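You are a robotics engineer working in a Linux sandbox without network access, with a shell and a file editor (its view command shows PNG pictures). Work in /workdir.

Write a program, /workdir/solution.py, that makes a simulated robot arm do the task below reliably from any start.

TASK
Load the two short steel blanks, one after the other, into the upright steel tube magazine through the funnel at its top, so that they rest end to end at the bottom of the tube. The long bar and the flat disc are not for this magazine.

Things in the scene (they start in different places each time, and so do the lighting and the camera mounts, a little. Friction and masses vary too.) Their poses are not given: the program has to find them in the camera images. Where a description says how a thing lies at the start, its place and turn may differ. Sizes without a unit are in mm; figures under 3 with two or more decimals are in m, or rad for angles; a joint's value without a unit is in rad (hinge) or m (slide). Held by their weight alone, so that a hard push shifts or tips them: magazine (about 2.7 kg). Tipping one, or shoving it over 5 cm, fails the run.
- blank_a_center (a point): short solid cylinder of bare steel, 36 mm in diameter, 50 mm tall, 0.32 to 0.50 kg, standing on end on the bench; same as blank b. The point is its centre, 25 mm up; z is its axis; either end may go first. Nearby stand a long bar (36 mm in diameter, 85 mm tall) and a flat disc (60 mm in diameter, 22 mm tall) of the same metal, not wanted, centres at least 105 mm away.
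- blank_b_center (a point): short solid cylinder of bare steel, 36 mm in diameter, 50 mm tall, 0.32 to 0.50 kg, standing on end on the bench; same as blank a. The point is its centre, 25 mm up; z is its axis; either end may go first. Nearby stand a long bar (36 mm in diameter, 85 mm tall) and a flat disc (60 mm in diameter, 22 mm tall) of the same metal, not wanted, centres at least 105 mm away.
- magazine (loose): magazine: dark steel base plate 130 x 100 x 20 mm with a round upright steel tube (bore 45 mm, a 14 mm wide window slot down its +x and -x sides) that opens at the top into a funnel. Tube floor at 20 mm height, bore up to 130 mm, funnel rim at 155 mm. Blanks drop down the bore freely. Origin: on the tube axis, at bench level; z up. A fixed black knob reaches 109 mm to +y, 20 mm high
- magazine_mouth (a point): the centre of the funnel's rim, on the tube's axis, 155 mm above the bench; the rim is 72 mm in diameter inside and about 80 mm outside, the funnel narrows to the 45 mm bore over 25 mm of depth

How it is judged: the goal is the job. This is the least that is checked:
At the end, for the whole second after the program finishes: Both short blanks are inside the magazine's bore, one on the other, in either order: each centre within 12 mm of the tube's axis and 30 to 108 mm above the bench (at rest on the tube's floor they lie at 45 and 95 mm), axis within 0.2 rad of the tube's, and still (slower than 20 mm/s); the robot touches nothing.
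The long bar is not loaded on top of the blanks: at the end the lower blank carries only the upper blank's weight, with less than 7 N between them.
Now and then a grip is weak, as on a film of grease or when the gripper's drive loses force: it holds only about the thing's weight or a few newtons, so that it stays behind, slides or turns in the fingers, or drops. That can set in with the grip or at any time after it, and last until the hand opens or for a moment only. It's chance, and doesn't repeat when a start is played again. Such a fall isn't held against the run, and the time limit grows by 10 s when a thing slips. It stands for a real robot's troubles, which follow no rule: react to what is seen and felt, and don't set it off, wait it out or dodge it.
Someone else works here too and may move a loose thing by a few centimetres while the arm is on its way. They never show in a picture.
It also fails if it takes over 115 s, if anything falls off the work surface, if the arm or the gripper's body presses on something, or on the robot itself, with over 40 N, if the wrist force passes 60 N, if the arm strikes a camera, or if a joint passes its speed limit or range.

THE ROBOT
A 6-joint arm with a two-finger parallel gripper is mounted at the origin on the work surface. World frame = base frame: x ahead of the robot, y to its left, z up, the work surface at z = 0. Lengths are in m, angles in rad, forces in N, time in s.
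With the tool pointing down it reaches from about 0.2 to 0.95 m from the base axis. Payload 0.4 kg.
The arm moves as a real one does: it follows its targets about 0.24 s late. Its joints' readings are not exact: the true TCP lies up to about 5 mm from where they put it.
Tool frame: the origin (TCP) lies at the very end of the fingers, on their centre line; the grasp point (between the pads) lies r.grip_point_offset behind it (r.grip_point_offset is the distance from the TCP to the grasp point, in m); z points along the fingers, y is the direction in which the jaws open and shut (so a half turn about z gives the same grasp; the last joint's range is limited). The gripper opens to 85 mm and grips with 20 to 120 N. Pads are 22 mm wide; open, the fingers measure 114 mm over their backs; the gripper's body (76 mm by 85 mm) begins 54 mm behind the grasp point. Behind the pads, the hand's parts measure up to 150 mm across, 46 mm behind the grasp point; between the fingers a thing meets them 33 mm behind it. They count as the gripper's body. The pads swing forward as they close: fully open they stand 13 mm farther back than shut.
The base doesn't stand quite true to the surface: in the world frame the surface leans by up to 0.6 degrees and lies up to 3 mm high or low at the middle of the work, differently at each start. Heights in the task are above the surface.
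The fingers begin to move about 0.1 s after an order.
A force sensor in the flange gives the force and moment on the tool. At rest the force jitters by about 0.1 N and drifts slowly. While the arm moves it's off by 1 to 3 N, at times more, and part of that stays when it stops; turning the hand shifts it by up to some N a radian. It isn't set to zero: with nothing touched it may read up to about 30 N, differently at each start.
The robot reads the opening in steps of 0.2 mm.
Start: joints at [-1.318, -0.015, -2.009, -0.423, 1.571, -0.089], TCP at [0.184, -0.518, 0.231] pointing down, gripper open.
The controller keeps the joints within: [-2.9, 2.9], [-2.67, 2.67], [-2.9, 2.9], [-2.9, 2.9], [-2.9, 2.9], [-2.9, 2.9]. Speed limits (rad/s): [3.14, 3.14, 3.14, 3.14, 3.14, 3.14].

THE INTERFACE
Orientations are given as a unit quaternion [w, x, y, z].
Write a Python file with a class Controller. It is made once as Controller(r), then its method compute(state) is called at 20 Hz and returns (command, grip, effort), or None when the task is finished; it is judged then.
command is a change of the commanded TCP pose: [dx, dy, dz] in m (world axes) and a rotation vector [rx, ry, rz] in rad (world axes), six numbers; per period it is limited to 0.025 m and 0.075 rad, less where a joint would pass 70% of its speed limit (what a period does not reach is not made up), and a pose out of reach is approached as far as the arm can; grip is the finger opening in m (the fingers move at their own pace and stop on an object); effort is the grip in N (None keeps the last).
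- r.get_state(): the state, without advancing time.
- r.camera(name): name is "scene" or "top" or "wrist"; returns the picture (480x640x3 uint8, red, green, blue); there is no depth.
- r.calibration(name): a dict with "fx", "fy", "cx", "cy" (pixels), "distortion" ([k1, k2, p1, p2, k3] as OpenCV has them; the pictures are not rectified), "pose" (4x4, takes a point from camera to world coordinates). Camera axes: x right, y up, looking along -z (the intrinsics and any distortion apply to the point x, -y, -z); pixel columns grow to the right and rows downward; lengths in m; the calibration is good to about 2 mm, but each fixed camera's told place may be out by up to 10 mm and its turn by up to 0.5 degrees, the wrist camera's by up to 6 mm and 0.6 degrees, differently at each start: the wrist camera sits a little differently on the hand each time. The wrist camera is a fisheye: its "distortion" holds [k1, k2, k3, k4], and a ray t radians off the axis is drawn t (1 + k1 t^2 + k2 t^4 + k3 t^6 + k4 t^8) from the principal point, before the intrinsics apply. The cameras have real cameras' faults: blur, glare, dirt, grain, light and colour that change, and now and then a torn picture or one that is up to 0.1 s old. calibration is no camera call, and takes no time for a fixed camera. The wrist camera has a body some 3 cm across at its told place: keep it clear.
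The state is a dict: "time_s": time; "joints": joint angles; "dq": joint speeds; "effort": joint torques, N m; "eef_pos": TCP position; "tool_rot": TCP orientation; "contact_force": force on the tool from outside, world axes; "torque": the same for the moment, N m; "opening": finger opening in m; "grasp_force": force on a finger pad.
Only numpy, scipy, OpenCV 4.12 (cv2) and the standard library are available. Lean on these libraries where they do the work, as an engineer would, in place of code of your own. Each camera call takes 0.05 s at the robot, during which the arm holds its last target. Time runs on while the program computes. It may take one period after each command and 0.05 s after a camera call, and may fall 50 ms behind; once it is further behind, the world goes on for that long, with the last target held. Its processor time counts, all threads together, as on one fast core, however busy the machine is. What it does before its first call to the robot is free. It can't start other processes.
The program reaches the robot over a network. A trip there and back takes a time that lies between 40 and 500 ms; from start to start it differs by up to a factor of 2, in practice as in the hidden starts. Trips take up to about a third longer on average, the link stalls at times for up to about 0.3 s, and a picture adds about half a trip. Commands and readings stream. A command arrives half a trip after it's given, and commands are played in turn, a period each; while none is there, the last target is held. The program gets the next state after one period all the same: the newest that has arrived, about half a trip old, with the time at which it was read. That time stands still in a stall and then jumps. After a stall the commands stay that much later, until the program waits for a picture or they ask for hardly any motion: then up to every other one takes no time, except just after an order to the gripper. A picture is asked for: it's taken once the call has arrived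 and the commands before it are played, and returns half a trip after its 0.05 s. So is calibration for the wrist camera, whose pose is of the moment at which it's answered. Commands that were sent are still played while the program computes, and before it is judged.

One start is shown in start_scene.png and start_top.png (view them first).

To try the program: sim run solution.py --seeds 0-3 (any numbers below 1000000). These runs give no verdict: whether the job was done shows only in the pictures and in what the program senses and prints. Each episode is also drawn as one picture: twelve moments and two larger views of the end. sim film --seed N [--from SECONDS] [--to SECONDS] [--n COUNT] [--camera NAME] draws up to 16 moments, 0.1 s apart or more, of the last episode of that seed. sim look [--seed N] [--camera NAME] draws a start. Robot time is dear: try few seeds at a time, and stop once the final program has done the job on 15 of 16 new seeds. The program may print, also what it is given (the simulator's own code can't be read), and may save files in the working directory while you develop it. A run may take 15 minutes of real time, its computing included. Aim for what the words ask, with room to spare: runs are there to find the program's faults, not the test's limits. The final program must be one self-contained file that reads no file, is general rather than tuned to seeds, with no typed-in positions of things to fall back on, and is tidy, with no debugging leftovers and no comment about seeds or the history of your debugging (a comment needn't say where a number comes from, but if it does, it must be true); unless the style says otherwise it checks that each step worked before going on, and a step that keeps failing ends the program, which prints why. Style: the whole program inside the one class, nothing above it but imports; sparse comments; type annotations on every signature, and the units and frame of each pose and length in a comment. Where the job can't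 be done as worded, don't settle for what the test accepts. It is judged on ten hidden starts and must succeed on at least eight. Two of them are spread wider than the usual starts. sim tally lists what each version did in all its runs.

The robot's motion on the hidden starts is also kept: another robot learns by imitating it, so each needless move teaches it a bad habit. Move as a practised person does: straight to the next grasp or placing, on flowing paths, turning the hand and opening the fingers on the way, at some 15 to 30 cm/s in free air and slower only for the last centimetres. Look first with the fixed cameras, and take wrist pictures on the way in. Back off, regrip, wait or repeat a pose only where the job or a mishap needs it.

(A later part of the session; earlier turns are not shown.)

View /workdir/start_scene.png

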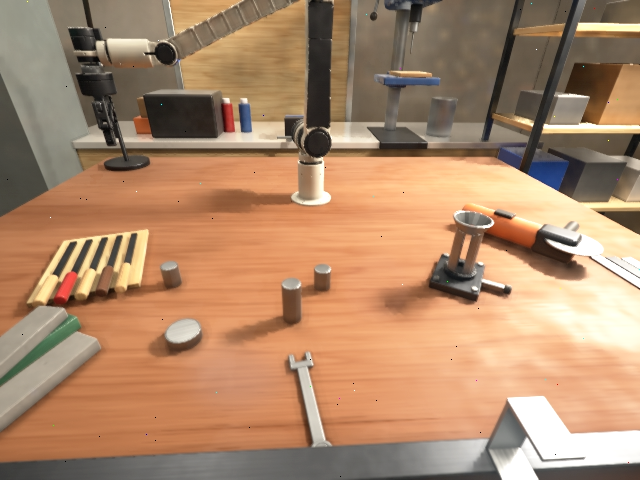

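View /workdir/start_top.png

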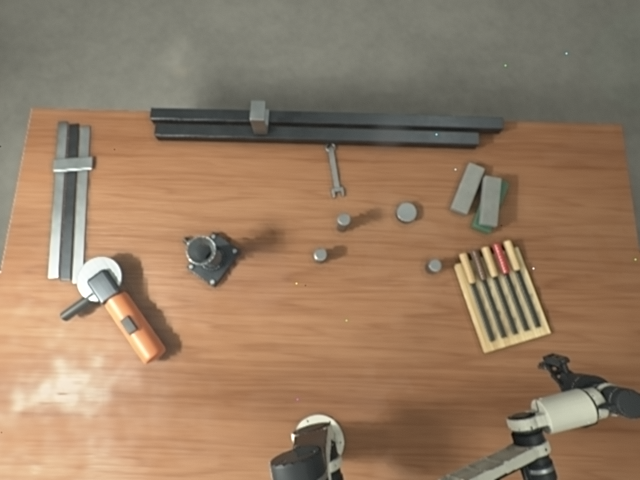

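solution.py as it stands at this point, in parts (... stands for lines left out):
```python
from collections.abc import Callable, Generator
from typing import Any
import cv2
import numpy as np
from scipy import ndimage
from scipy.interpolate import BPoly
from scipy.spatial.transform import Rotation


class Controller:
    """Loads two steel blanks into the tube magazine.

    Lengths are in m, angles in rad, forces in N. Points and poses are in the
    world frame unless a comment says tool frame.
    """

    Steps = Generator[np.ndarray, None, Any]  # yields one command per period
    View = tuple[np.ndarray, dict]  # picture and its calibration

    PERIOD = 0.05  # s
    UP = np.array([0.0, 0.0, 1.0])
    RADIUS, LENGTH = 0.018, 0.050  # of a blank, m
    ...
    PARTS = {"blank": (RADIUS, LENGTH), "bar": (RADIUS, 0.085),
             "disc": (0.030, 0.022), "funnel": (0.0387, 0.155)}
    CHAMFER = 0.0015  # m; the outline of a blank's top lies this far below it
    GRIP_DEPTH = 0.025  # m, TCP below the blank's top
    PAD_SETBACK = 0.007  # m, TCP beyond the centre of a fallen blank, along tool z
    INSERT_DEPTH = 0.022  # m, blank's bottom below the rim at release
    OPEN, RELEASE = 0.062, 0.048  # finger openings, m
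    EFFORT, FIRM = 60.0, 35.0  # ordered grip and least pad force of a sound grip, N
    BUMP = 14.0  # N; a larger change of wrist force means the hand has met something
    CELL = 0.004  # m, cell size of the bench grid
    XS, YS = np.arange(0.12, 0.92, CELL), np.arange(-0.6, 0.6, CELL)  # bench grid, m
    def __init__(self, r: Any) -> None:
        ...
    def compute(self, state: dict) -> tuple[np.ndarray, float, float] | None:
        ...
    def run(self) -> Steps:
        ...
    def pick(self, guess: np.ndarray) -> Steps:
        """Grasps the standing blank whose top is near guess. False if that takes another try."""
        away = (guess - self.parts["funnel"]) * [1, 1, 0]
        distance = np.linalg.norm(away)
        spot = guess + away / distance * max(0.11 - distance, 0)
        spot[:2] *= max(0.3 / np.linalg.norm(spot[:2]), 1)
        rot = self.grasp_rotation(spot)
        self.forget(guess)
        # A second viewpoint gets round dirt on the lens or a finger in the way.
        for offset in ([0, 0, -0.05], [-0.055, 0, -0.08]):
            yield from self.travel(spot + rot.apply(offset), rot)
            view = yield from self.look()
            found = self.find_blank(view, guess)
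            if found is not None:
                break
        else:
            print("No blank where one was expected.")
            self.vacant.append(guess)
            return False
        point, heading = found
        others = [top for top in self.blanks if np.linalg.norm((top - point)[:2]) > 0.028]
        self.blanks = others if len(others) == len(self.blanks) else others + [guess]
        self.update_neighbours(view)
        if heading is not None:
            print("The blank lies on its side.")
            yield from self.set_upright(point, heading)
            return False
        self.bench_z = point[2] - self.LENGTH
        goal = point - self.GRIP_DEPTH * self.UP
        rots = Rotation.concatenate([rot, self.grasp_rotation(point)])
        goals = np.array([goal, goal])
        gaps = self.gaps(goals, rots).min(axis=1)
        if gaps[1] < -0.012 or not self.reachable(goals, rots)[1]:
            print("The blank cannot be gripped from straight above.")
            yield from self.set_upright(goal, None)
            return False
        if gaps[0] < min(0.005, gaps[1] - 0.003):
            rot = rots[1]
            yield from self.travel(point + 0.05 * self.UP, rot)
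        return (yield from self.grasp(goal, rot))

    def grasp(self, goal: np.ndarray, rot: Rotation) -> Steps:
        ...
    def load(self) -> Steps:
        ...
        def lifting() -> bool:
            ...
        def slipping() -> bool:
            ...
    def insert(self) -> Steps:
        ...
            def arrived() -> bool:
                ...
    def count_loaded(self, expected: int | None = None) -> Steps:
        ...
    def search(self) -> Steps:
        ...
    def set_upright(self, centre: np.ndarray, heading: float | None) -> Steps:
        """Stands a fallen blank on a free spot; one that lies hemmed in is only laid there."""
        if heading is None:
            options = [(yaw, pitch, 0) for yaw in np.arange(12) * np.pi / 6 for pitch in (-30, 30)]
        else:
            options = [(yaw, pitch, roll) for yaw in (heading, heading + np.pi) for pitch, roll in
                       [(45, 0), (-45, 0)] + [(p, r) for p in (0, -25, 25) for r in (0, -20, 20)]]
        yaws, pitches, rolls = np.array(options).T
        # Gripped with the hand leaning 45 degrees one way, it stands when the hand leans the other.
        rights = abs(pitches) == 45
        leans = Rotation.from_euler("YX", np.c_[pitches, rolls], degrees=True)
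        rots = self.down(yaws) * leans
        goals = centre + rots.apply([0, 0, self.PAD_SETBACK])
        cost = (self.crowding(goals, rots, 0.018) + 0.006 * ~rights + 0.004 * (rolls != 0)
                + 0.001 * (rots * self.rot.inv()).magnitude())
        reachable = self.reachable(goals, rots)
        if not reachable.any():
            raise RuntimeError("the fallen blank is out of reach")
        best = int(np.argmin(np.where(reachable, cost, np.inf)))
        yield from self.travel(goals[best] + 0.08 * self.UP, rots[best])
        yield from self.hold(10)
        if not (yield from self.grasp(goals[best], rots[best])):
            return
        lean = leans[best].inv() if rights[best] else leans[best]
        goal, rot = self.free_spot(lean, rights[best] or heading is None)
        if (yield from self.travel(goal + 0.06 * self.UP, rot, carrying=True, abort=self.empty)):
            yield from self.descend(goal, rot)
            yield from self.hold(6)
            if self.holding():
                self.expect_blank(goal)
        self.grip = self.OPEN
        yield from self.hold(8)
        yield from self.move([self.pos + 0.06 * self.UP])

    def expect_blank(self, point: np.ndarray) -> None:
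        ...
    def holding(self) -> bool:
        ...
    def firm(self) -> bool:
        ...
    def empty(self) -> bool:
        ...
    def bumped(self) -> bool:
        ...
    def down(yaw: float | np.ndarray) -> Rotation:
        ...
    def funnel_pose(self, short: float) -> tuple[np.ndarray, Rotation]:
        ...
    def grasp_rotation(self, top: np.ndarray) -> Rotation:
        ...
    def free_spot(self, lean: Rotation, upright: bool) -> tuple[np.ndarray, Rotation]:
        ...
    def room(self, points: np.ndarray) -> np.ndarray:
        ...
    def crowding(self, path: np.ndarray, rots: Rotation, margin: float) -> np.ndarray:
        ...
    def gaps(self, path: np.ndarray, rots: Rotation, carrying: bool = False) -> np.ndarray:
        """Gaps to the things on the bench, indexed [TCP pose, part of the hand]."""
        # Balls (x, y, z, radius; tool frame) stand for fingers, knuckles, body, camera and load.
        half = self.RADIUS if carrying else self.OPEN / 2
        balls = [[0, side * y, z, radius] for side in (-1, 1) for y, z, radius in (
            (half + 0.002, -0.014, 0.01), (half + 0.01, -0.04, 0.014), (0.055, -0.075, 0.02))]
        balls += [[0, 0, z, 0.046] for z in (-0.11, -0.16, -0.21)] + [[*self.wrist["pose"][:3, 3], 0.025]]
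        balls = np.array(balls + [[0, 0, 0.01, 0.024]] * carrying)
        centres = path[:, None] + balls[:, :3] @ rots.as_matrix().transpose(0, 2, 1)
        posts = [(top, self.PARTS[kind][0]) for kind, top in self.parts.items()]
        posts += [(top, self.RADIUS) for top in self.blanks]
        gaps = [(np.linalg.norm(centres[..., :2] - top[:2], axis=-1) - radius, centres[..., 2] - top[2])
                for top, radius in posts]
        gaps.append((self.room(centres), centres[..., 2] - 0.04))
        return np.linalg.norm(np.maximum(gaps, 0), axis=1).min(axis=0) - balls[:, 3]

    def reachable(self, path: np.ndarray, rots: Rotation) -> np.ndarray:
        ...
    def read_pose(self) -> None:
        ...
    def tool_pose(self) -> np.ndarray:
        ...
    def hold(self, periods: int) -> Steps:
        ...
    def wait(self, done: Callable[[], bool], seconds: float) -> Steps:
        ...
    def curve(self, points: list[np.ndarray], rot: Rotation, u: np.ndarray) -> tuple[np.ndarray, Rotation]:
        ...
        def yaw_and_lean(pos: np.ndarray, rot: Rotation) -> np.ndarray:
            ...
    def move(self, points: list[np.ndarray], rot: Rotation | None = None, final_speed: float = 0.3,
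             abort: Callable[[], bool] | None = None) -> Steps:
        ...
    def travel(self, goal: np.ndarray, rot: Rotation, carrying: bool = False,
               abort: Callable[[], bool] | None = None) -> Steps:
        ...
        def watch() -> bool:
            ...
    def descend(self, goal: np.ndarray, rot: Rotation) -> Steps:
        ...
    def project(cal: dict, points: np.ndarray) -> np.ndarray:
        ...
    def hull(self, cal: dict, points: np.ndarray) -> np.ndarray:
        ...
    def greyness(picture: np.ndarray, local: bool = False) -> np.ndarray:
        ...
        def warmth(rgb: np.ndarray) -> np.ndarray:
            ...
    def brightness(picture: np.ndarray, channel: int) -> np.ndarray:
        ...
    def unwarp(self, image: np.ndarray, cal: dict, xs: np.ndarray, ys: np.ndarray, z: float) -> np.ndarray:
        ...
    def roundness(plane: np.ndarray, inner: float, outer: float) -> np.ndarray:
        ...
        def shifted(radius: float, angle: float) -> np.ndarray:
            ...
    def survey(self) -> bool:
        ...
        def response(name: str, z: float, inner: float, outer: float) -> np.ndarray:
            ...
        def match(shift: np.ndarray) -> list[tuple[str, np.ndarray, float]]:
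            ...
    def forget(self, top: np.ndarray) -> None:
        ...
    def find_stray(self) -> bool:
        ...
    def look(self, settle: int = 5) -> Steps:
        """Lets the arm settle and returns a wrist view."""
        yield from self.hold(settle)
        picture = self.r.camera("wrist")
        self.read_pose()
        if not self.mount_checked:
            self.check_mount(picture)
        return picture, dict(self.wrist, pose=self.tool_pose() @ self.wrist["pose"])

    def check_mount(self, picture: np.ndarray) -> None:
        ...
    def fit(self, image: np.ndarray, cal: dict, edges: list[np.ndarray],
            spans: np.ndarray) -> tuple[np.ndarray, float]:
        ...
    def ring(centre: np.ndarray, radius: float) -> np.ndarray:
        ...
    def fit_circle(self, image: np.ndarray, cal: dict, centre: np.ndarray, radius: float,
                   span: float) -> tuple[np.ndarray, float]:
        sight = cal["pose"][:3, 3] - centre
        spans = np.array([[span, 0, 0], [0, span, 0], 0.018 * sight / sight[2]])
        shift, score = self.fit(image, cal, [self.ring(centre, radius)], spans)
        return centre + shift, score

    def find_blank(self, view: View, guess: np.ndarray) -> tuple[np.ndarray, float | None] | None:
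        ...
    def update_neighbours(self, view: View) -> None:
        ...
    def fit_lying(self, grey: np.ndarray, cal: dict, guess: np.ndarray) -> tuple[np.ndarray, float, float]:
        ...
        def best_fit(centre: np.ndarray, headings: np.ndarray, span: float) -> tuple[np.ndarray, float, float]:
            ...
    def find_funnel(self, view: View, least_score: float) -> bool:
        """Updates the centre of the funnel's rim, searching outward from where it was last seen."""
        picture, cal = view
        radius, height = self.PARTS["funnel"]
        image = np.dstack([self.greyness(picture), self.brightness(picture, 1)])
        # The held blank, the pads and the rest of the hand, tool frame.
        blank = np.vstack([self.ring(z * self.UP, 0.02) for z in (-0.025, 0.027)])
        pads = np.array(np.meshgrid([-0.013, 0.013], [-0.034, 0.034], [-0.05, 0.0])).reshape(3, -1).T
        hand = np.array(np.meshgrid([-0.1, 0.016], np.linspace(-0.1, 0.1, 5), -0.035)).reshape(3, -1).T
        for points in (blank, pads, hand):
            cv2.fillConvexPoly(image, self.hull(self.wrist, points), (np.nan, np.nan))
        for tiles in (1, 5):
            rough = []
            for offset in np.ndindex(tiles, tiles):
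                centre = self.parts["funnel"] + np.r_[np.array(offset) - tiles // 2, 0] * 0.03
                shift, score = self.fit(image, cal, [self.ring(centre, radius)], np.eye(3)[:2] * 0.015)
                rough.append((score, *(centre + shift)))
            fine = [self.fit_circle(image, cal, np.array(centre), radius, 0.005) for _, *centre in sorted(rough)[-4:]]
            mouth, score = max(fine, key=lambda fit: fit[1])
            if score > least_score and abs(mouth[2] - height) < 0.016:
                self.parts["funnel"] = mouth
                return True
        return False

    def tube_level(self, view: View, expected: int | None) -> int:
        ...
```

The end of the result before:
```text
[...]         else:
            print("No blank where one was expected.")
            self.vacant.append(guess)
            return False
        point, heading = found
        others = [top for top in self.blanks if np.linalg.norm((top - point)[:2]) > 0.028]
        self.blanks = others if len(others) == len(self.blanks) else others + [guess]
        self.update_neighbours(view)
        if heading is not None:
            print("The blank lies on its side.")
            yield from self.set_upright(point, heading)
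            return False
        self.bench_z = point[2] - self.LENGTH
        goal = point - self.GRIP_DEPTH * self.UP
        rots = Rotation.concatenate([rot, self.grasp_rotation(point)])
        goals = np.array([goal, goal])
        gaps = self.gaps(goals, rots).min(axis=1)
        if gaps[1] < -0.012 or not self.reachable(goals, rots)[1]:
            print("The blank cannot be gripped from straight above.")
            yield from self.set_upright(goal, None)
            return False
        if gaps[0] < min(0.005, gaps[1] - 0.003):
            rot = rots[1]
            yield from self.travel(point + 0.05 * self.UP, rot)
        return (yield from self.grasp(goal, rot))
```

```bash
cd /workdir; cat > plot.py <<'E'
import pickle,glob,numpy as np,cv2,sys
rows=[]
for f in sorted(glob.glob('log/r_*'))[:3]:
    log,pics=pickle.load(open(f,'rb')); S=sorted([l[0] for l in log]+[p[2] for p in pics],key=lambda s:s['time_s'])
    t=np.array([s['time_s'] for s in S]); p=np.array([s['eef_pos'] for s in S]); tt=np.arange(0,t[-1],.1); q=np.c_[[np.interp(tt,t,p[:,i]) for i in range(3)]].T
    v=np.linalg.norm(np.gradient(q,.1,axis=0),axis=1); o=np.interp(tt,t,[s['opening'] for s in S])
    im=np.full((300,1800,3),255,np.uint8); L=lambda x,y,c:cv2.polylines(im,[np.int32(np.c_[x,y])],False,c,1,cv2.LINE_AA)
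    L(q[:,1]*700+390,280-q[:,2]*700,(0,0,0)); L(q[:,1]*400+900,330-q[:,0]*400,(0,120,0)); L(1080+tt*25,280-v*800,(200,0,0)); L(1080+tt*25,280-o*1000,(0,0,200))
    for s in (0,.15,.3): L([1080,1800],[280-s*800]*2,(200,200,200))
    rows.append(im); print('still',(v<.01).mean().round(2))
cv2.imwrite('z.png',np.vstack(rows))
for f in sorted(glob.glob('log/[cde]/r_*')+glob.glob('log/r_*')):
    W=[p[3]['pose'][:3,3] for p in pickle.load(open(f,'rb'))[1] if p[0]=='wrist']; print(((W[1]-W[0])*1000).round(1),end=' ')
E
python3 plot.py
```

View /workdir/z.png

```text
still 0.38
still 0.36
still 0.37
[2.5 0.7 3. ] [-0.9  1.1 -0.2] [ 3.3  0.3 -4.1] [0.8 0.9 0.4] [ 3.8  4.7 -1.6] [-3.3  5.5 -3.7] [ 1.  -2.5 -4. ] [ 6.   2.4 -0.9] [-1.1  3.5 -4.9] [4.2 0.5 0.8] [-4.   1.1 -3.2] [0.9 2.  0.2] [ 4.4  0.9 -4. ] [-1.7 -3.1 -1.7] [ 4.7  3.5 -1. ] [ 5.1  0.  -5.8] [ 0.5 -1.1 -4.5] [ 3.1  2.7 -5.3] [ 3.1  2.7 -5.3] [-1.7 -3.1 -1.7] [-2.2  1.3  2.7] [ 2.4  5.1 -6.8]
```

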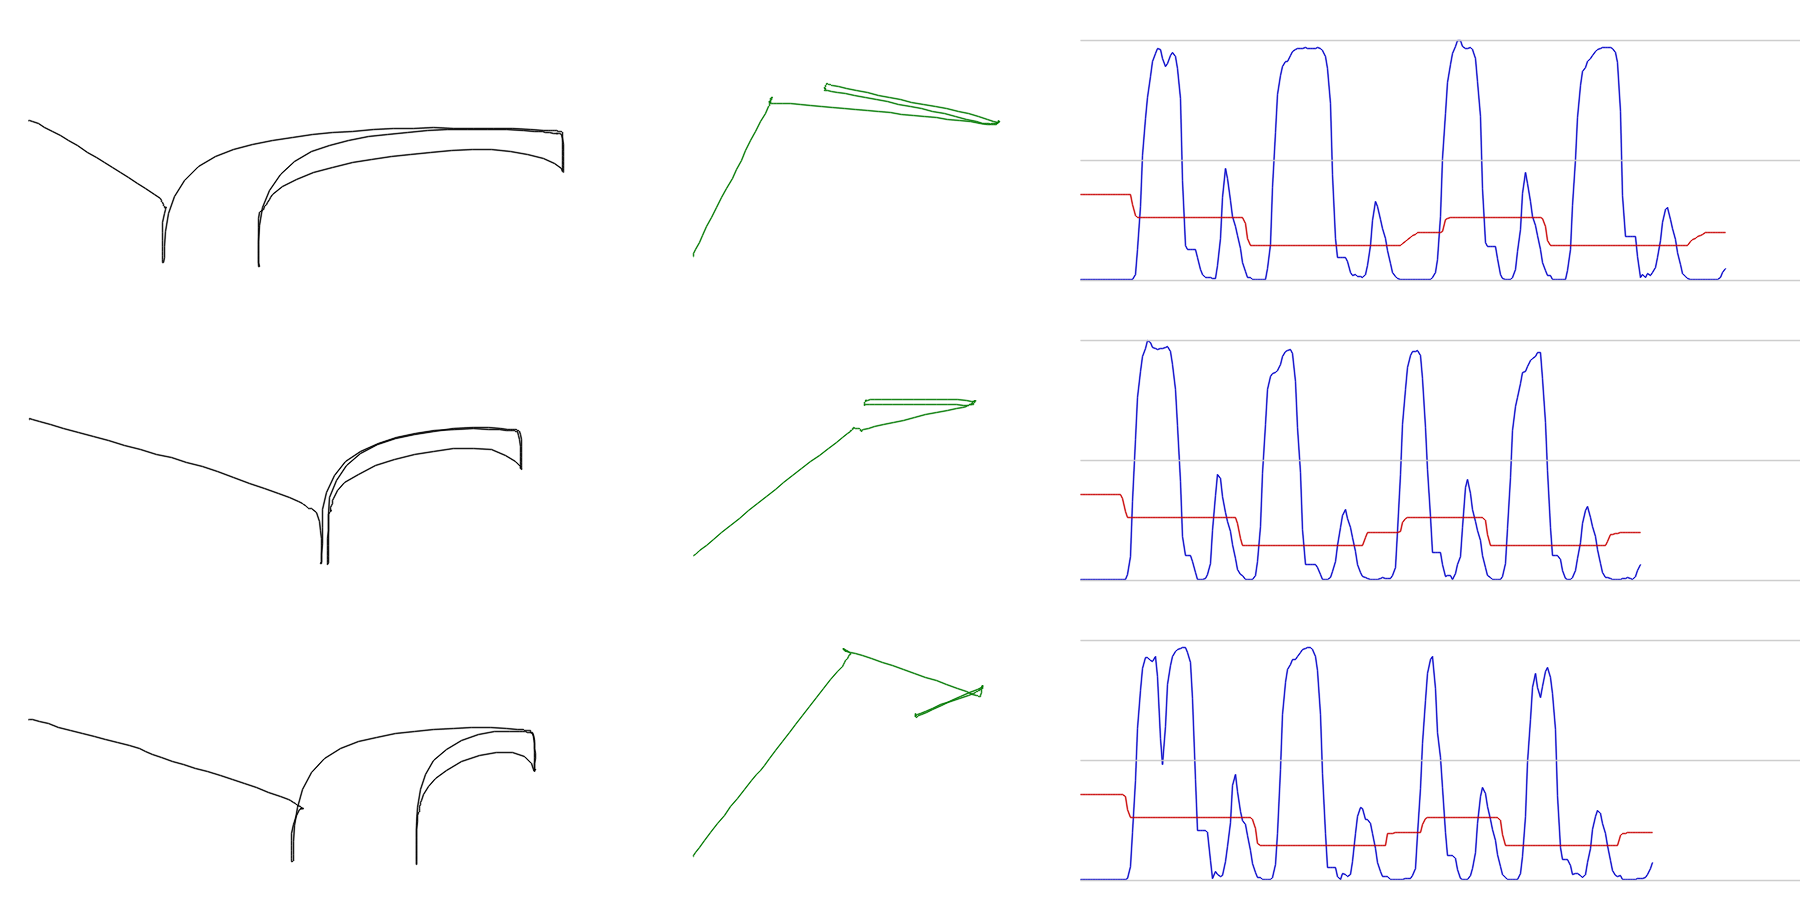

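```bash
cd /workdir; mkdir -p log/f; mv log/r_* log/f; python3 - <<'E'
s=open('solution.py').read()
def rep(a,b):
    global s
    assert s.count(a)==1,a
    s=s.replace(a,b)
rep("        if not self.mount_checked:\n","        if not self.mount_checked and self.state[\"opening\"] > self.OPEN - 0.003:\n")
rep('''            fine = [self.fit_circle(image, cal, np.array(centre), radius, 0.005) for _, *centre in sorted(rough)[-4:]]
''','''            fine = [self.fit_circle(image, cal, np.array(centre), radius, 0.005)
                    for _, *centre in sorted(rough)[-4:]]
''')
rep('''    Lengths are in m, angles in rad, forces in N. Points and poses are in the
    world frame unless a comment says tool frame.
''','''    Lengths are in m, forces in N and angles in rad unless marked as degrees.
    Points and poses are in the world frame unless a comment says tool frame.
''')
rep('''        if heading is None:
            options =''','''        # Hand attitudes: yaw in rad, then pitch and roll in degrees, tool frame.
        if heading is None:
            options =''')
rep('''"""Stands a fallen blank on a free spot; one that lies hemmed in is only laid there."""''','''"""Stands a fallen blank on a free spot; one that lies hemmed in is only laid there.

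        heading is that of the blank's axis, or None if it stands.
        """''')
rep('''        gaps.append((self.room(centres), centres[..., 2] - 0.04))''','''        gaps.append((self.room(centres), centres[..., 2] - 0.04))  # clutter is taken as 0.04 m high''')
rep('''                   span: float) -> tuple[np.ndarray, float]:
''','''                   span: float) -> tuple[np.ndarray, float]:
        """Centre and score of a level circle; its apparent size gives its height."""
''')
rep("for offset in ([0, 0, -0.05], [-0.055, 0, -0.08]):","for offset in ([0, 0, -0.05], [-0.055, 0, -0.08]):  # tool frame")
open('solution.py','w').write(s)
E
sed -n 125,640p solution.py; awk 'length>120' solution.py; wc -l solution.py
```

```text

    def grasp(self, goal: np.ndarray, rot: Rotation) -> Steps:
        """Comes down to goal and closes; backs off and returns False unless a blank is held firmly."""
        if (yield from self.descend(goal, rot)):
            self.grip = 0.0
            yield from self.wait(lambda: self.state["opening"] < 0.041 or self.bumped(), 1.8)
            if self.state["opening"] < 0.041:
                yield from self.wait(lambda: self.firm() or self.empty(), 0.6)
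            if self.firm():
                return True
        print("The grasp failed.")
        self.grip = self.OPEN
        yield from self.hold(4)
        yield from self.move([self.pos + 0.07 * self.UP])
        self.expect_blank(goal)
        return False

    def load(self) -> Steps:
        """Carries the held blank to the funnel, drops it in and counts the blanks in the tube."""
        origin, origin_rot = self.pos, self.rot

        def lifting() -> bool:
            return bool(np.linalg.norm((self.state["eef_pos"] - origin)[:2]) < 0.03)

        def slipping() -> bool:
            return self.empty() or (lifting() and not self.firm())

        while not (yield from self.travel(*self.funnel_pose(0.01), carrying=True, abort=slipping)):
            print("The grip slipped.")
            if lifting():
                self.expect_blank(origin)
                yield from self.wait(lambda: np.linalg.norm(self.state["eef_pos"] - self.pos) < 0.005, 1.0)
                if self.firm():
                    self.blanks.pop()
                    continue
                if self.holding() and self.pos[2] > origin[2] + 0.012:
                    above = np.r_[origin[:2], self.pos[2]]
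                    yield from self.move([above, origin + 0.012 * self.UP], origin_rot, 0.06, self.empty)
                    yield from self.hold(4)
            self.grip = self.OPEN
            yield from self.hold(6)
            return
        inserted = yield from self.insert()
        self.grip = self.RELEASE
        yield from self.count_loaded(self.loaded + 1 if inserted else None)

    def insert(self) -> Steps:
        """Lowers the held blank into the funnel. False if it is lost first."""
        for short in (None, 0.045, 0.08, 0.03):
            if short:
                viewpoint = self.funnel_pose(short)[0]
                yield from self.move([np.r_[self.pos[:2], viewpoint[2]], viewpoint])
            found = self.find_funnel((yield from self.look()), 0.36 if short else 0.47)
            if self.empty():
                return False
            if not found:
                continue
            goal = self.parts["funnel"] + (self.LENGTH - self.GRIP_DEPTH - self.INSERT_DEPTH) * self.UP

            def arrived() -> bool:
                return self.state["eef_pos"][2] < goal[2] + 0.008

            if (yield from self.descend(goal, self.funnel_pose(0)[1])):
                yield from self.wait(lambda: arrived() or self.bumped(), 1.5)
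                if arrived():
                    return True
            print("The blank did not enter the funnel.")
        raise RuntimeError("the blank cannot be brought into the funnel")

    def count_loaded(self, expected: int | None = None) -> Steps:
        for settle in (10, 2):
            level = min(self.tube_level((yield from self.look(settle)), expected), 2 - len(self.blanks))
            if level > self.loaded:
                self.loaded = level
                return
        print("No new blank is seen in the tube.")

    def search(self) -> Steps:
        """Looks for a lost blank: on the bench, then in the tube, then behind the arm."""
        yield from self.hold(14)
        if self.find_stray() or self.blanks:
            return
        self.grip = self.OPEN
        yield from self.travel(*self.funnel_pose(0.02))
        if self.find_funnel((yield from self.look()), 0.38):
            yield from self.count_loaded()
        if self.loaded == 2:
            return
        for turn in (-0.7, -0.6):
            swing = Rotation.from_rotvec(turn * self.UP)
            yield from self.travel(swing.apply(self.pos), swing * self.rot)
            yield from self.hold(6)
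            if self.find_stray():
                return
        raise RuntimeError("a blank is neither on the bench nor seen in the tube")

    def set_upright(self, centre: np.ndarray, heading: float | None) -> Steps:
        """Stands a fallen blank on a free spot; one that lies hemmed in is only laid there.

        heading is that of the blank's axis, or None if it stands.
        """
        # Hand attitudes: yaw in rad, then pitch and roll in degrees, tool frame.
        if heading is None:
            options = [(yaw, pitch, 0) for yaw in np.arange(12) * np.pi / 6 for pitch in (-30, 30)]
        else:
            options = [(yaw, pitch, roll) for yaw in (heading, heading + np.pi) for pitch, roll in
                       [(45, 0), (-45, 0)] + [(p, r) for p in (0, -25, 25) for r in (0, -20, 20)]]
        yaws, pitches, rolls = np.array(options).T
        # Gripped with the hand leaning 45 degrees one way, it stands when the hand leans the other.
        rights = abs(pitches) == 45
        leans = Rotation.from_euler("YX", np.c_[pitches, rolls], degrees=True)
        rots = self.down(yaws) * leans
        goals = centre + rots.apply([0, 0, self.PAD_SETBACK])
        cost = (self.crowding(goals, rots, 0.018) + 0.006 * ~rights + 0.004 * (rolls != 0)
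                + 0.001 * (rots * self.rot.inv()).magnitude())
        reachable = self.reachable(goals, rots)
        if not reachable.any():
            raise RuntimeError("the fallen blank is out of reach")
        best = int(np.argmin(np.where(reachable, cost, np.inf)))
        yield from self.travel(goals[best] + 0.08 * self.UP, rots[best])
        yield from self.hold(10)
        if not (yield from self.grasp(goals[best], rots[best])):
            return
        lean = leans[best].inv() if rights[best] else leans[best]
        goal, rot = self.free_spot(lean, rights[best] or heading is None)
        if (yield from self.travel(goal + 0.06 * self.UP, rot, carrying=True, abort=self.empty)):
            yield from self.descend(goal, rot)
            yield from self.hold(6)
            if self.holding():
                self.expect_blank(goal)
        self.grip = self.OPEN
        yield from self.hold(8)
        yield from self.move([self.pos + 0.06 * self.UP])

    def expect_blank(self, point: np.ndarray) -> None:
        self.blanks.append(np.r_[point[:2], self.bench_z + self.LENGTH])

    def holding(self) -> bool:
        return 0.028 < self.state["opening"] < 0.041 and self.state["grasp_force"] > 0.5

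    def firm(self) -> bool:
        return self.holding() and self.state["grasp_force"] > self.FIRM

    def empty(self) -> bool:
        return self.state["opening"] < 0.028

    def bumped(self) -> bool:
        return bool(np.linalg.norm(self.state["contact_force"] - self.rest_force) > self.BUMP)

    # ---- Planning ----

    @staticmethod
    def down(yaw: float | np.ndarray) -> Rotation:
        """Tool pointing down, its camera side (tool x) heading along yaw."""
        return Rotation.from_euler("z", yaw) * Rotation.from_euler("x", np.pi)

    def funnel_pose(self, short: float) -> tuple[np.ndarray, Rotation]:
        """TCP pose above the funnel, short (m) of its axis so that more of the rim is in view."""
        mouth = self.parts["funnel"]
        rot = self.down(np.arctan2(mouth[1], mouth[0]))
        return mouth + rot.apply([-short, 0, -0.058]), rot

    def grasp_rotation(self, top: np.ndarray) -> Rotation:
        """The least turn of the wrist that leaves the open hand room around a standing blank."""
        turns = np.radians(np.arange(-120, 121, 10))
        rots = self.down(np.arctan2(top[1], top[0]) + turns)
        goals = np.tile(top - self.GRIP_DEPTH * self.UP, (len(turns), 1))
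        return rots[int(np.argmin(self.crowding(goals, rots, 0.025) + 0.008 * abs(turns)))]

    def free_spot(self, lean: Rotation, upright: bool) -> tuple[np.ndarray, Rotation]:
        """TCP pose that sets the held blank down in the open; lean is in the tool frame."""
        height = self.bench_z + 0.002 + (self.LENGTH / 2 if upright else self.RADIUS)
        # A blank laid across the arm's reach can be gripped with a lean to either side.
        turns = np.radians([-90, -45, 0, 45, 90] if upright else [-90, 90])
        reach, bearing, turn = (grid.ravel() for grid in np.meshgrid(
            np.arange(0.38, 0.66, 0.03), np.arange(-0.7, 0.71, 0.07), turns))
        centres = np.c_[reach * np.cos(bearing), reach * np.sin(bearing), np.full_like(reach, height)]
        rots = self.down(bearing + turn) * lean
        goals = centres + rots.apply([0, 0, self.PAD_SETBACK])
        room = np.min([self.room(centres)] + [np.linalg.norm((centres - top)[:, :2], axis=1) - 0.02
                                              for top in self.blanks], axis=0)
        cost = (self.crowding(goals, rots, 0.035) - np.minimum(room, 0.07 if upright else 0.11)
                + 0.06 * np.linalg.norm(goals - self.pos, axis=1) + 0.006 * (rots * self.rot.inv()).magnitude())
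        best = int(np.argmin(np.where(self.reachable(goals, rots), cost, np.inf)))
        return goals[best], rots[best]

    def room(self, points: np.ndarray) -> np.ndarray:
        """Distance along the bench from each point to the nearest clutter."""
        cells = (points[..., :2] - [self.XS[0], self.YS[0]]) / self.CELL
        return ndimage.map_coordinates(self.clutter, np.moveaxis(cells, -1, 0), order=1, mode="nearest")

    def crowding(self, path: np.ndarray, rots: Rotation, margin: float) -> np.ndarray:
        """By how much in all the hand's parts lack their margin (m) at each TCP pose."""
        return np.maximum(margin - self.gaps(path, rots), 0).sum(axis=1)

    def gaps(self, path: np.ndarray, rots: Rotation, carrying: bool = False) -> np.ndarray:
        """Gaps to the things on the bench, indexed [TCP pose, part of the hand]."""
        # Balls (x, y, z, radius; tool frame) stand for fingers, knuckles, body, camera and load.
        half = self.RADIUS if carrying else self.OPEN / 2
        balls = [[0, side * y, z, radius] for side in (-1, 1) for y, z, radius in (
            (half + 0.002, -0.014, 0.01), (half + 0.01, -0.04, 0.014), (0.055, -0.075, 0.02))]
        balls += [[0, 0, z, 0.046] for z in (-0.11, -0.16, -0.21)] + [[*self.wrist["pose"][:3, 3], 0.025]]
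        balls = np.array(balls + [[0, 0, 0.01, 0.024]] * carrying)
        centres = path[:, None] + balls[:, :3] @ rots.as_matrix().transpose(0, 2, 1)
        posts = [(top, self.PARTS[kind][0]) for kind, top in self.parts.items()]
        posts += [(top, self.RADIUS) for top in self.blanks]
        gaps = [(np.linalg.norm(centres[..., :2] - top[:2], axis=-1) - radius, centres[..., 2] - top[2])
                for top, radius in posts]
        gaps.append((self.room(centres), centres[..., 2] - 0.04))  # clutter is taken as 0.04 m high
        return np.linalg.norm(np.maximum(gaps, 0), axis=1).min(axis=0) - balls[:, 3]

    def reachable(self, path: np.ndarray, rots: Rotation) -> np.ndarray:
        """Whether the arm takes each TCP pose well inside its ranges and clear of the bench."""
        # Arm dimensions, m: shoulder height, sideways offset, wrist link, wrist to TCP.
        shoulder, offset, link, hand = 0.2116, 0.049, 0.1661, 0.2137
        tool_x, tool_z = rots.apply([1, 0, 0]), rots.apply([0, 0, 1])
        wrist = path - hand * tool_z
        base = np.arctan2(wrist[:, 1], wrist[:, 0]) - np.arcsin(
            offset / np.maximum(np.linalg.norm(wrist[:, :2], axis=1), offset))
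        outward = np.c_[np.cos(base), np.sin(base), 0 * base]
        along = np.cross(tool_z, np.cross(self.UP, outward))
        along /= np.linalg.norm(along, axis=1, keepdims=True)
        forearm_end = wrist - link * along
        ahead, height = (forearm_end * outward).sum(axis=1), forearm_end[:, 2]
        twist = np.arccos(np.clip((along * tool_x).sum(axis=1), -1, 1))
        stretch = np.hypot(ahead, height - shoulder)
        return (ahead > 0.06) & (stretch > 0.125) & (stretch < 0.8) & (height > 0.11) & (twist < 2.75)

    # ---- Motion ----

    def read_pose(self) -> None:
        """Takes the resting arm's reading as the commanded pose."""
        self.state = self.r.get_state()
        self.pos = np.array(self.state["eef_pos"])
        self.rot = Rotation.from_quat(self.state["tool_rot"], scalar_first=True)

    def tool_pose(self) -> np.ndarray:
        pose = np.eye(4)
        pose[:3, :3], pose[:3, 3] = self.rot.as_matrix(), self.pos
        return pose

    def hold(self, periods: int) -> Steps:
        for _ in range(periods):
            yield np.zeros(6)

    def wait(self, done: Callable[[], bool], seconds: float) -> Steps:
        for _ in range(round(seconds / self.PERIOD)):
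            if done():
                return
            yield np.zeros(6)

    def curve(self, points: list[np.ndarray], rot: Rotation, u: np.ndarray) -> tuple[np.ndarray, Rotation]:
        """TCP poses at u (0 to 1) on the Bezier curve from the commanded pose to points[-1], rot."""
        def yaw_and_lean(pos: np.ndarray, rot: Rotation) -> np.ndarray:
            # Counting yaw from the arm's bearing keeps the last joint from passing its stop.
            bearing = np.arctan2(pos[1], pos[0])
            *_, z, w = (self.down(bearing).inv() * rot).as_quat(canonical=True)
            yaw = bearing - 2 * np.arctan2(z, w)
            return np.r_[yaw, (self.down(yaw).inv() * rot).as_rotvec()]

        first, last = yaw_and_lean(self.pos, self.rot), yaw_and_lean(points[-1], rot)
        angles = first + np.outer(u * u * (3 - 2 * u), last - first)
        path = BPoly(np.array([self.pos, *points])[:, None], [0, 1])(u)
        return path, self.down(angles[:, 0]) * Rotation.from_rotvec(angles[:, 1:])

    def move(self, points: list[np.ndarray], rot: Rotation | None = None, final_speed: float = 0.3,
             abort: Callable[[], bool] | None = None) -> Steps:
        """Follows a curve, at final_speed (m/s) for the last 25 mm. False if aborted."""
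        rot = self.rot if rot is None else rot
        u = np.linspace(0, 1, 200)
        path, rots = self.curve(points, rot, u)
        turn = (rots[1:] * rots[:-1].inv()).magnitude()
        step = np.maximum(np.linalg.norm(np.diff(path, axis=0), axis=1), 0.26 * turn) + 1e-9
        done = np.cumsum(step) - step / 2
        left = step.sum() - done
        speed = np.min([np.full_like(done, 0.29), np.sqrt(1.6 * done), np.sqrt(1.2 * left),
                        np.sqrt(final_speed ** 2 + 1.2 * np.maximum(left - 0.025, 0))], axis=0)
        times = np.r_[0, np.cumsum(step / speed)]
        u = np.interp(np.arange(-0.1, times[-1] + 0.15, self.PERIOD), times, u)
        u = np.r_[ndimage.uniform_filter1d(u, 5, mode="nearest"), 1]
        for pos, rot in zip(*self.curve(points, rot, u)):
            if abort is not None and abort():
                return False
            command = np.r_[pos - self.pos, (rot * self.rot.inv()).as_rotvec()]
            self.pos, self.rot = pos, rot
            yield command
        return True

    def travel(self, goal: np.ndarray, rot: Rotation, carrying: bool = False,
               abort: Callable[[], bool] | None = None) -> Steps:
        """Moves on the lowest arc that clears everything; an empty hand opens on the way."""
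        start = self.pos
        for rise in np.arange(0.0, 0.25, 0.02):
            points = [np.r_[start[:2], max(start[2], goal[2]) + rise]] * (2 if carrying else 1)
            points += [goal + (rise + 0.02) * self.UP, goal]
            path, rots = self.curve(points, rot, np.linspace(0, 1, 60))
            gap = self.gaps(path, rots, carrying)
            gone, left = (np.linalg.norm((path - end)[:, :2], axis=1, keepdims=True) for end in (start, goal))
            if np.all(gap >= np.minimum(np.minimum(gap[0] + gone / 2, gap[-1] + left / 2) - 0.004, 0.025)):
                break

        def watch() -> bool:
            if not carrying and np.linalg.norm(self.pos - start) > 0.03:
                self.grip = self.OPEN
            return abort is not None and abort()

        return (yield from self.move(points, rot, abort=watch))

    def descend(self, goal: np.ndarray, rot: Rotation) -> Steps:
        """Lines up with goal, then comes down on it. False if the hand meets something."""
        self.rest_force = self.state["contact_force"]
        above = np.r_[goal[:2], self.pos[2]]
        return (yield from self.move([above, above, (above + goal) / 2, goal], rot, 0.06, self.bumped))

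    # ---- Vision ----

    @staticmethod
    def project(cal: dict, points: np.ndarray) -> np.ndarray:
        """Pixels of points given in the frame of cal's pose."""
        x, y, z = np.moveaxis((points - cal["pose"][:3, 3]) @ cal["pose"][:3, :3] * [1, -1, -1], -1, 0)
        k, rho = cal["distortion"], np.hypot(x, y) + 1e-9
        if len(k) == 4:
            angle = np.arctan2(rho, z)
            scale = angle * np.polyval([*k[::-1], 1], angle ** 2) / rho
        else:
            z = np.maximum(z, 0.02)
            scale = np.polyval([k[4], k[1], k[0], 1], (rho / z) ** 2) / z
        return np.stack([cal["cx"] + cal["fx"] * scale * x,
                         cal["cy"] + cal["fy"] * scale * y], -1).astype(np.float32)

    def hull(self, cal: dict, points: np.ndarray) -> np.ndarray:
        return cv2.convexHull(self.project(cal, points).astype(np.int32))

    @staticmethod
    def greyness(picture: np.ndarray, local: bool = False) -> np.ndarray:
        """0 on the wooden bench, lit or shaded, and about 1 on steel."""
        def warmth(rgb: np.ndarray) -> np.ndarray:
            red, blue = rgb[..., 0].astype(np.float32), rgb[..., 2].astype(np.float32)
            return (red - blue) / (red + blue + 8)

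        warm = cv2.GaussianBlur(warmth(cv2.medianBlur(picture, 3)), (0, 0), 0.7)
        if local:
            bench = cv2.resize(warmth(cv2.medianBlur(picture[::4, ::4].copy(), 25)), (640, 480))
        else:
            bench = np.float32(np.percentile(warm[80:330:4, 180:500:4], 65))
        return np.clip(1 - warm / np.maximum(bench, 0.05), 0, 1)

    @staticmethod
    def brightness(picture: np.ndarray, channel: int) -> np.ndarray:
        return np.log(cv2.GaussianBlur(picture[..., channel].astype(np.float32), (0, 0), 0.7) + 10)

    def unwarp(self, image: np.ndarray, cal: dict, xs: np.ndarray, ys: np.ndarray, z: float) -> np.ndarray:
        """The image laid on the level plane at height z, indexed [x, y]."""
        grid = np.stack(np.meshgrid(xs, ys, z, indexing="ij"), -1)[:, :, 0]
        return cv2.remap(image, self.project(cal, grid), None, cv2.INTER_LINEAR)

    @staticmethod
    def roundness(plane: np.ndarray, inner: float, outer: float) -> np.ndarray:
        """How much plane falls, all round, from the inner to the outer radius (cells)."""
        def shifted(radius: float, angle: float) -> np.ndarray:
            shift = np.array([[1, 0, radius * np.cos(angle)], [0, 1, radius * np.sin(angle)]])
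            return cv2.warpAffine(plane, shift, plane.shape[::-1], borderMode=cv2.BORDER_REPLICATE)

        falls = np.sort([shifted(inner, a) - shifted(outer, a) for a in np.arange(16) * np.pi / 8], axis=0)
        return falls[1:12].mean(axis=0)

    def survey(self) -> bool:
        """Finds all parts as circles on which the two fixed cameras agree."""
        views = {name: (self.greyness(self.r.camera(name), True), self.r.calibration(name))
                 for name in ("top", "scene")}

        def response(name: str, z: float, inner: float, outer: float) -> np.ndarray:
            plane = self.unwarp(*views[name], self.XS, self.YS, z)
            return self.roundness(plane, inner / self.CELL, outer / self.CELL)

        peaks, side = {}, {}
        for kind, (radius, z) in self.PARTS.items():
            circle = (z, radius - 0.007, radius + 0.007)
            # From above, the funnel merges with its base plate.
            top = response("top", *((0.06, 0.04, 0.095) if kind == "funnel" else circle))
            cells = np.argwhere((top == ndimage.maximum_filter(top, 9)) & (top > 0))
            cells = cells[np.argsort(-top[tuple(cells.T)])[:10]]
            peaks[kind] = cells, top[tuple(cells.T)]
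            side[kind] = ndimage.maximum_filter(response("scene", *circle), 7 if kind == "funnel" else 3)
        if min(len(cells) for cells, _ in peaks.values()) == 0:
            return False

        def match(shift: np.ndarray) -> list[tuple[str, np.ndarray, float]]:
            found = []
            for kind in ("funnel", "disc", "bar", "blank", "blank"):
                cells, strength = peaks[kind]
                seen = side[kind][tuple(np.clip(cells + shift, 0, np.array(top.shape) - 1).T)]
                score = np.sqrt(strength * np.maximum(seen, 0.01))
                places = (cells + shift / 2) * self.CELL + [self.XS[0], self.YS[0]]
                for _, taken, _ in found:
                    score[np.linalg.norm(places - taken[:2], axis=1) < 0.06] = 0
                found.append((kind, np.r_[places[score.argmax()], self.PARTS[kind][1]], score.max()))
            return found

        # The cameras' mounting errors shift one's view of all parts against the other's.
        shift = max((np.array(s) - 10 for s in np.ndindex(21, 21)),
                    key=lambda s: sum(score for *_, score in match(s)) - 0.001 * s @ s)
        found = match(shift)
        if min(score for *_, score in found) < 0.2:
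            return False
        self.parts = {kind: place for kind, place, _ in found[:3]}
        self.blanks = [place for _, place, _ in found[3:]]
        free = self.unwarp(*views["top"], self.XS - shift[0] * self.CELL / 2,
                           self.YS - shift[1] * self.CELL / 2, 0.025) < 0.3
        for kind, place, _ in found[1:]:
            distance = np.hypot(*np.meshgrid(self.XS - place[0], self.YS - place[1], indexing="ij"))
            free[distance < self.PARTS[kind][0] + 0.02] = True
        self.clutter = ndimage.distance_transform_edt(free) * self.CELL
        self.backdrop = views
        return True

    def forget(self, top: np.ndarray) -> None:
        """Wipes a blank from the first views, so that one turning up there counts as new."""
        for grey, cal in self.backdrop.values():
            outline = np.vstack([self.ring(top - z * self.UP, 0.035) for z in (0, self.LENGTH)])
            cv2.fillConvexPoly(grey, self.hull(cal, outline), 0)

    def find_stray(self) -> bool:
        """Notes a blank-sized patch of steel that was not on the bench at first."""
        for name, (before, cal) in self.backdrop.items():
            new = self.greyness(self.r.camera(name), True) - cv2.dilate(before, np.ones((3, 3)))
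            plane = self.unwarp(new, cal, self.XS, self.YS, 0.035)
            mask = cv2.morphologyEx((plane > 0.25).astype(np.uint8), cv2.MORPH_OPEN, np.ones((3, 3)))
            # The arm shows as one large patch; specks beside it are taken as part of it.
            _, groups, extent, _ = cv2.connectedComponentsWithStats(cv2.dilate(mask, np.ones((3, 3))))
            strays = []
            corner, size = extent[:, :2], extent[:, 2:4]
            whole = np.all((corner > 0) & (corner + size < mask.shape[::-1]), axis=1)
            for group in np.flatnonzero(whole & (size.max(axis=1) * self.CELL < 0.1)):
                cells = np.argwhere((groups == group) & (mask > 0))
                place = np.r_[cells.mean(axis=0) * self.CELL + [self.XS[0], self.YS[0]], 0]
                amount = plane[tuple(cells.T)].sum() * self.CELL ** 2
                known = [(p, 0.03) for p in self.blanks + self.vacant] + [(self.parts["funnel"], 0.05)]
                if amount > 2.5e-4 and all(np.linalg.norm((place - p)[:2]) > d for p, d in known):
                    strays.append((amount, *place))
            if strays:
                self.expect_blank(np.array(max(strays)[1:]))
                return True
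        return False

    def look(self, settle: int = 5) -> Steps:
        """Lets the arm settle and returns a wrist view."""
        yield from self.hold(settle)
        picture = self.r.camera("wrist")
        self.read_pose()
        if not self.mount_checked and self.state["opening"] > self.OPEN - 0.003:
            self.check_mount(picture)
        return picture, dict(self.wrist, pose=self.tool_pose() @ self.wrist["pose"])

    def check_mount(self, picture: np.ndarray) -> None:
        """Corrects the wrist camera's place on the hand from where it sees the open pads."""
        half = self.state["opening"] / 2
        tip = np.sqrt(0.0572 ** 2 - (half - 0.005) ** 2) - 0.062  # tool z; the pads swing on links
        corners = np.array([[0.011, half + 0.007, tip - 0.009], [0.011, half + 0.007, tip],
                            [0.011, half, tip], [-0.011, half, tip], [-0.011, half, tip - 0.022]])
        edges = [np.linspace(a, b, 11)[1:-1] for pad in (corners, corners[::-1] * [1, -1, 1])
                 for a, b in zip(pad, pad[1:])]
        shift, score = self.fit(self.brightness(picture, 0), self.wrist, edges, np.eye(3) * 0.01)
        if score > 0.3:
            self.wrist["pose"][:3, 3] -= shift
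            self.mount_checked = True

    def fit(self, image: np.ndarray, cal: dict, edges: list[np.ndarray],
            spans: np.ndarray) -> tuple[np.ndarray, float]:
        """The shift, within the rows of spans, that lays polylines on rising image edges; its score.

        Pixels that are NaN count as hidden.
        """
        points = np.vstack([(edge[1:] + edge[:-1]) / 2 for edge in edges])
        along = np.vstack([np.diff(self.project(cal, edge), axis=0) for edge in edges])
        normals = along[:, ::-1] * np.float32([-1, 1]) / np.linalg.norm(along, axis=1, keepdims=True)
        grid = (np.array(list(np.ndindex((11,) * len(spans)))) / 5 - 1) @ spans
        best = np.zeros(3)
        for scale, width in ((1, 1.5), (0.35, 1), (0.1, 1)):
            shifts = best + scale * grid
            pixels = self.project(cal, points + shifts[:, None])
            low, high = (cv2.remap(image, pixels + w * normals, None, cv2.INTER_LINEAR) for w in (-width, width))
            rise = np.maximum(np.atleast_3d(high - low), 0).sum(axis=2)
            seen = np.maximum(np.isfinite(rise).sum(axis=1), 0.55 * len(points))
            score = np.nansum(rise / (rise + 0.4), axis=1) / seen
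            best = shifts[score.argmax()]
        return best, float(score.max())

    @staticmethod
    def ring(centre: np.ndarray, radius: float) -> np.ndarray:
        """A level circle, in the sense that makes fit look for a brighter inside."""
        angles = np.linspace(2 * np.pi, 0, 49)
        return centre + radius * np.c_[np.cos(angles), np.sin(angles), 0 * angles]

    def fit_circle(self, image: np.ndarray, cal: dict, centre: np.ndarray, radius: float,
                   span: float) -> tuple[np.ndarray, float]:
        """Centre and score of a level circle; its apparent size gives its height."""
        sight = cal["pose"][:3, 3] - centre
        spans = np.array([[span, 0, 0], [0, span, 0], 0.018 * sight / sight[2]])
        shift, score = self.fit(image, cal, [self.ring(centre, radius)], spans)
        return centre + shift, score

    def find_blank(self, view: View, guess: np.ndarray) -> tuple[np.ndarray, float | None] | None:
        """The blank near guess: (top centre, None) if it stands, (centre, axis heading) if it lies."""
        picture, cal = view
        grey = self.greyness(picture)
        offsets = np.arange(-0.1, 0.1, 0.002)
        plane = self.unwarp(grey, cal, guess[0] + offsets, guess[1] + offsets, 0.045)
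        response = self.roundness(plane, 5.5, 13) - 4 * np.hypot(*np.meshgrid(offsets, offsets))
        peaks = np.argwhere((response == ndimage.maximum_filter(response, 15)) & (response > 0))
        for cell in peaks[np.argsort(-response[tuple(peaks.T)])[:3]]:
            centre = np.r_[guess[:2] + offsets[cell], self.LENGTH]
            top, standing = self.fit_circle(grey, cal, centre, self.RADIUS, 0.008)
            if standing < 0.5:
                middle, heading, lying = self.fit_lying(grey, cal, centre)
                if lying > max(0.85 * standing, 0.25):
710 solution.py
```

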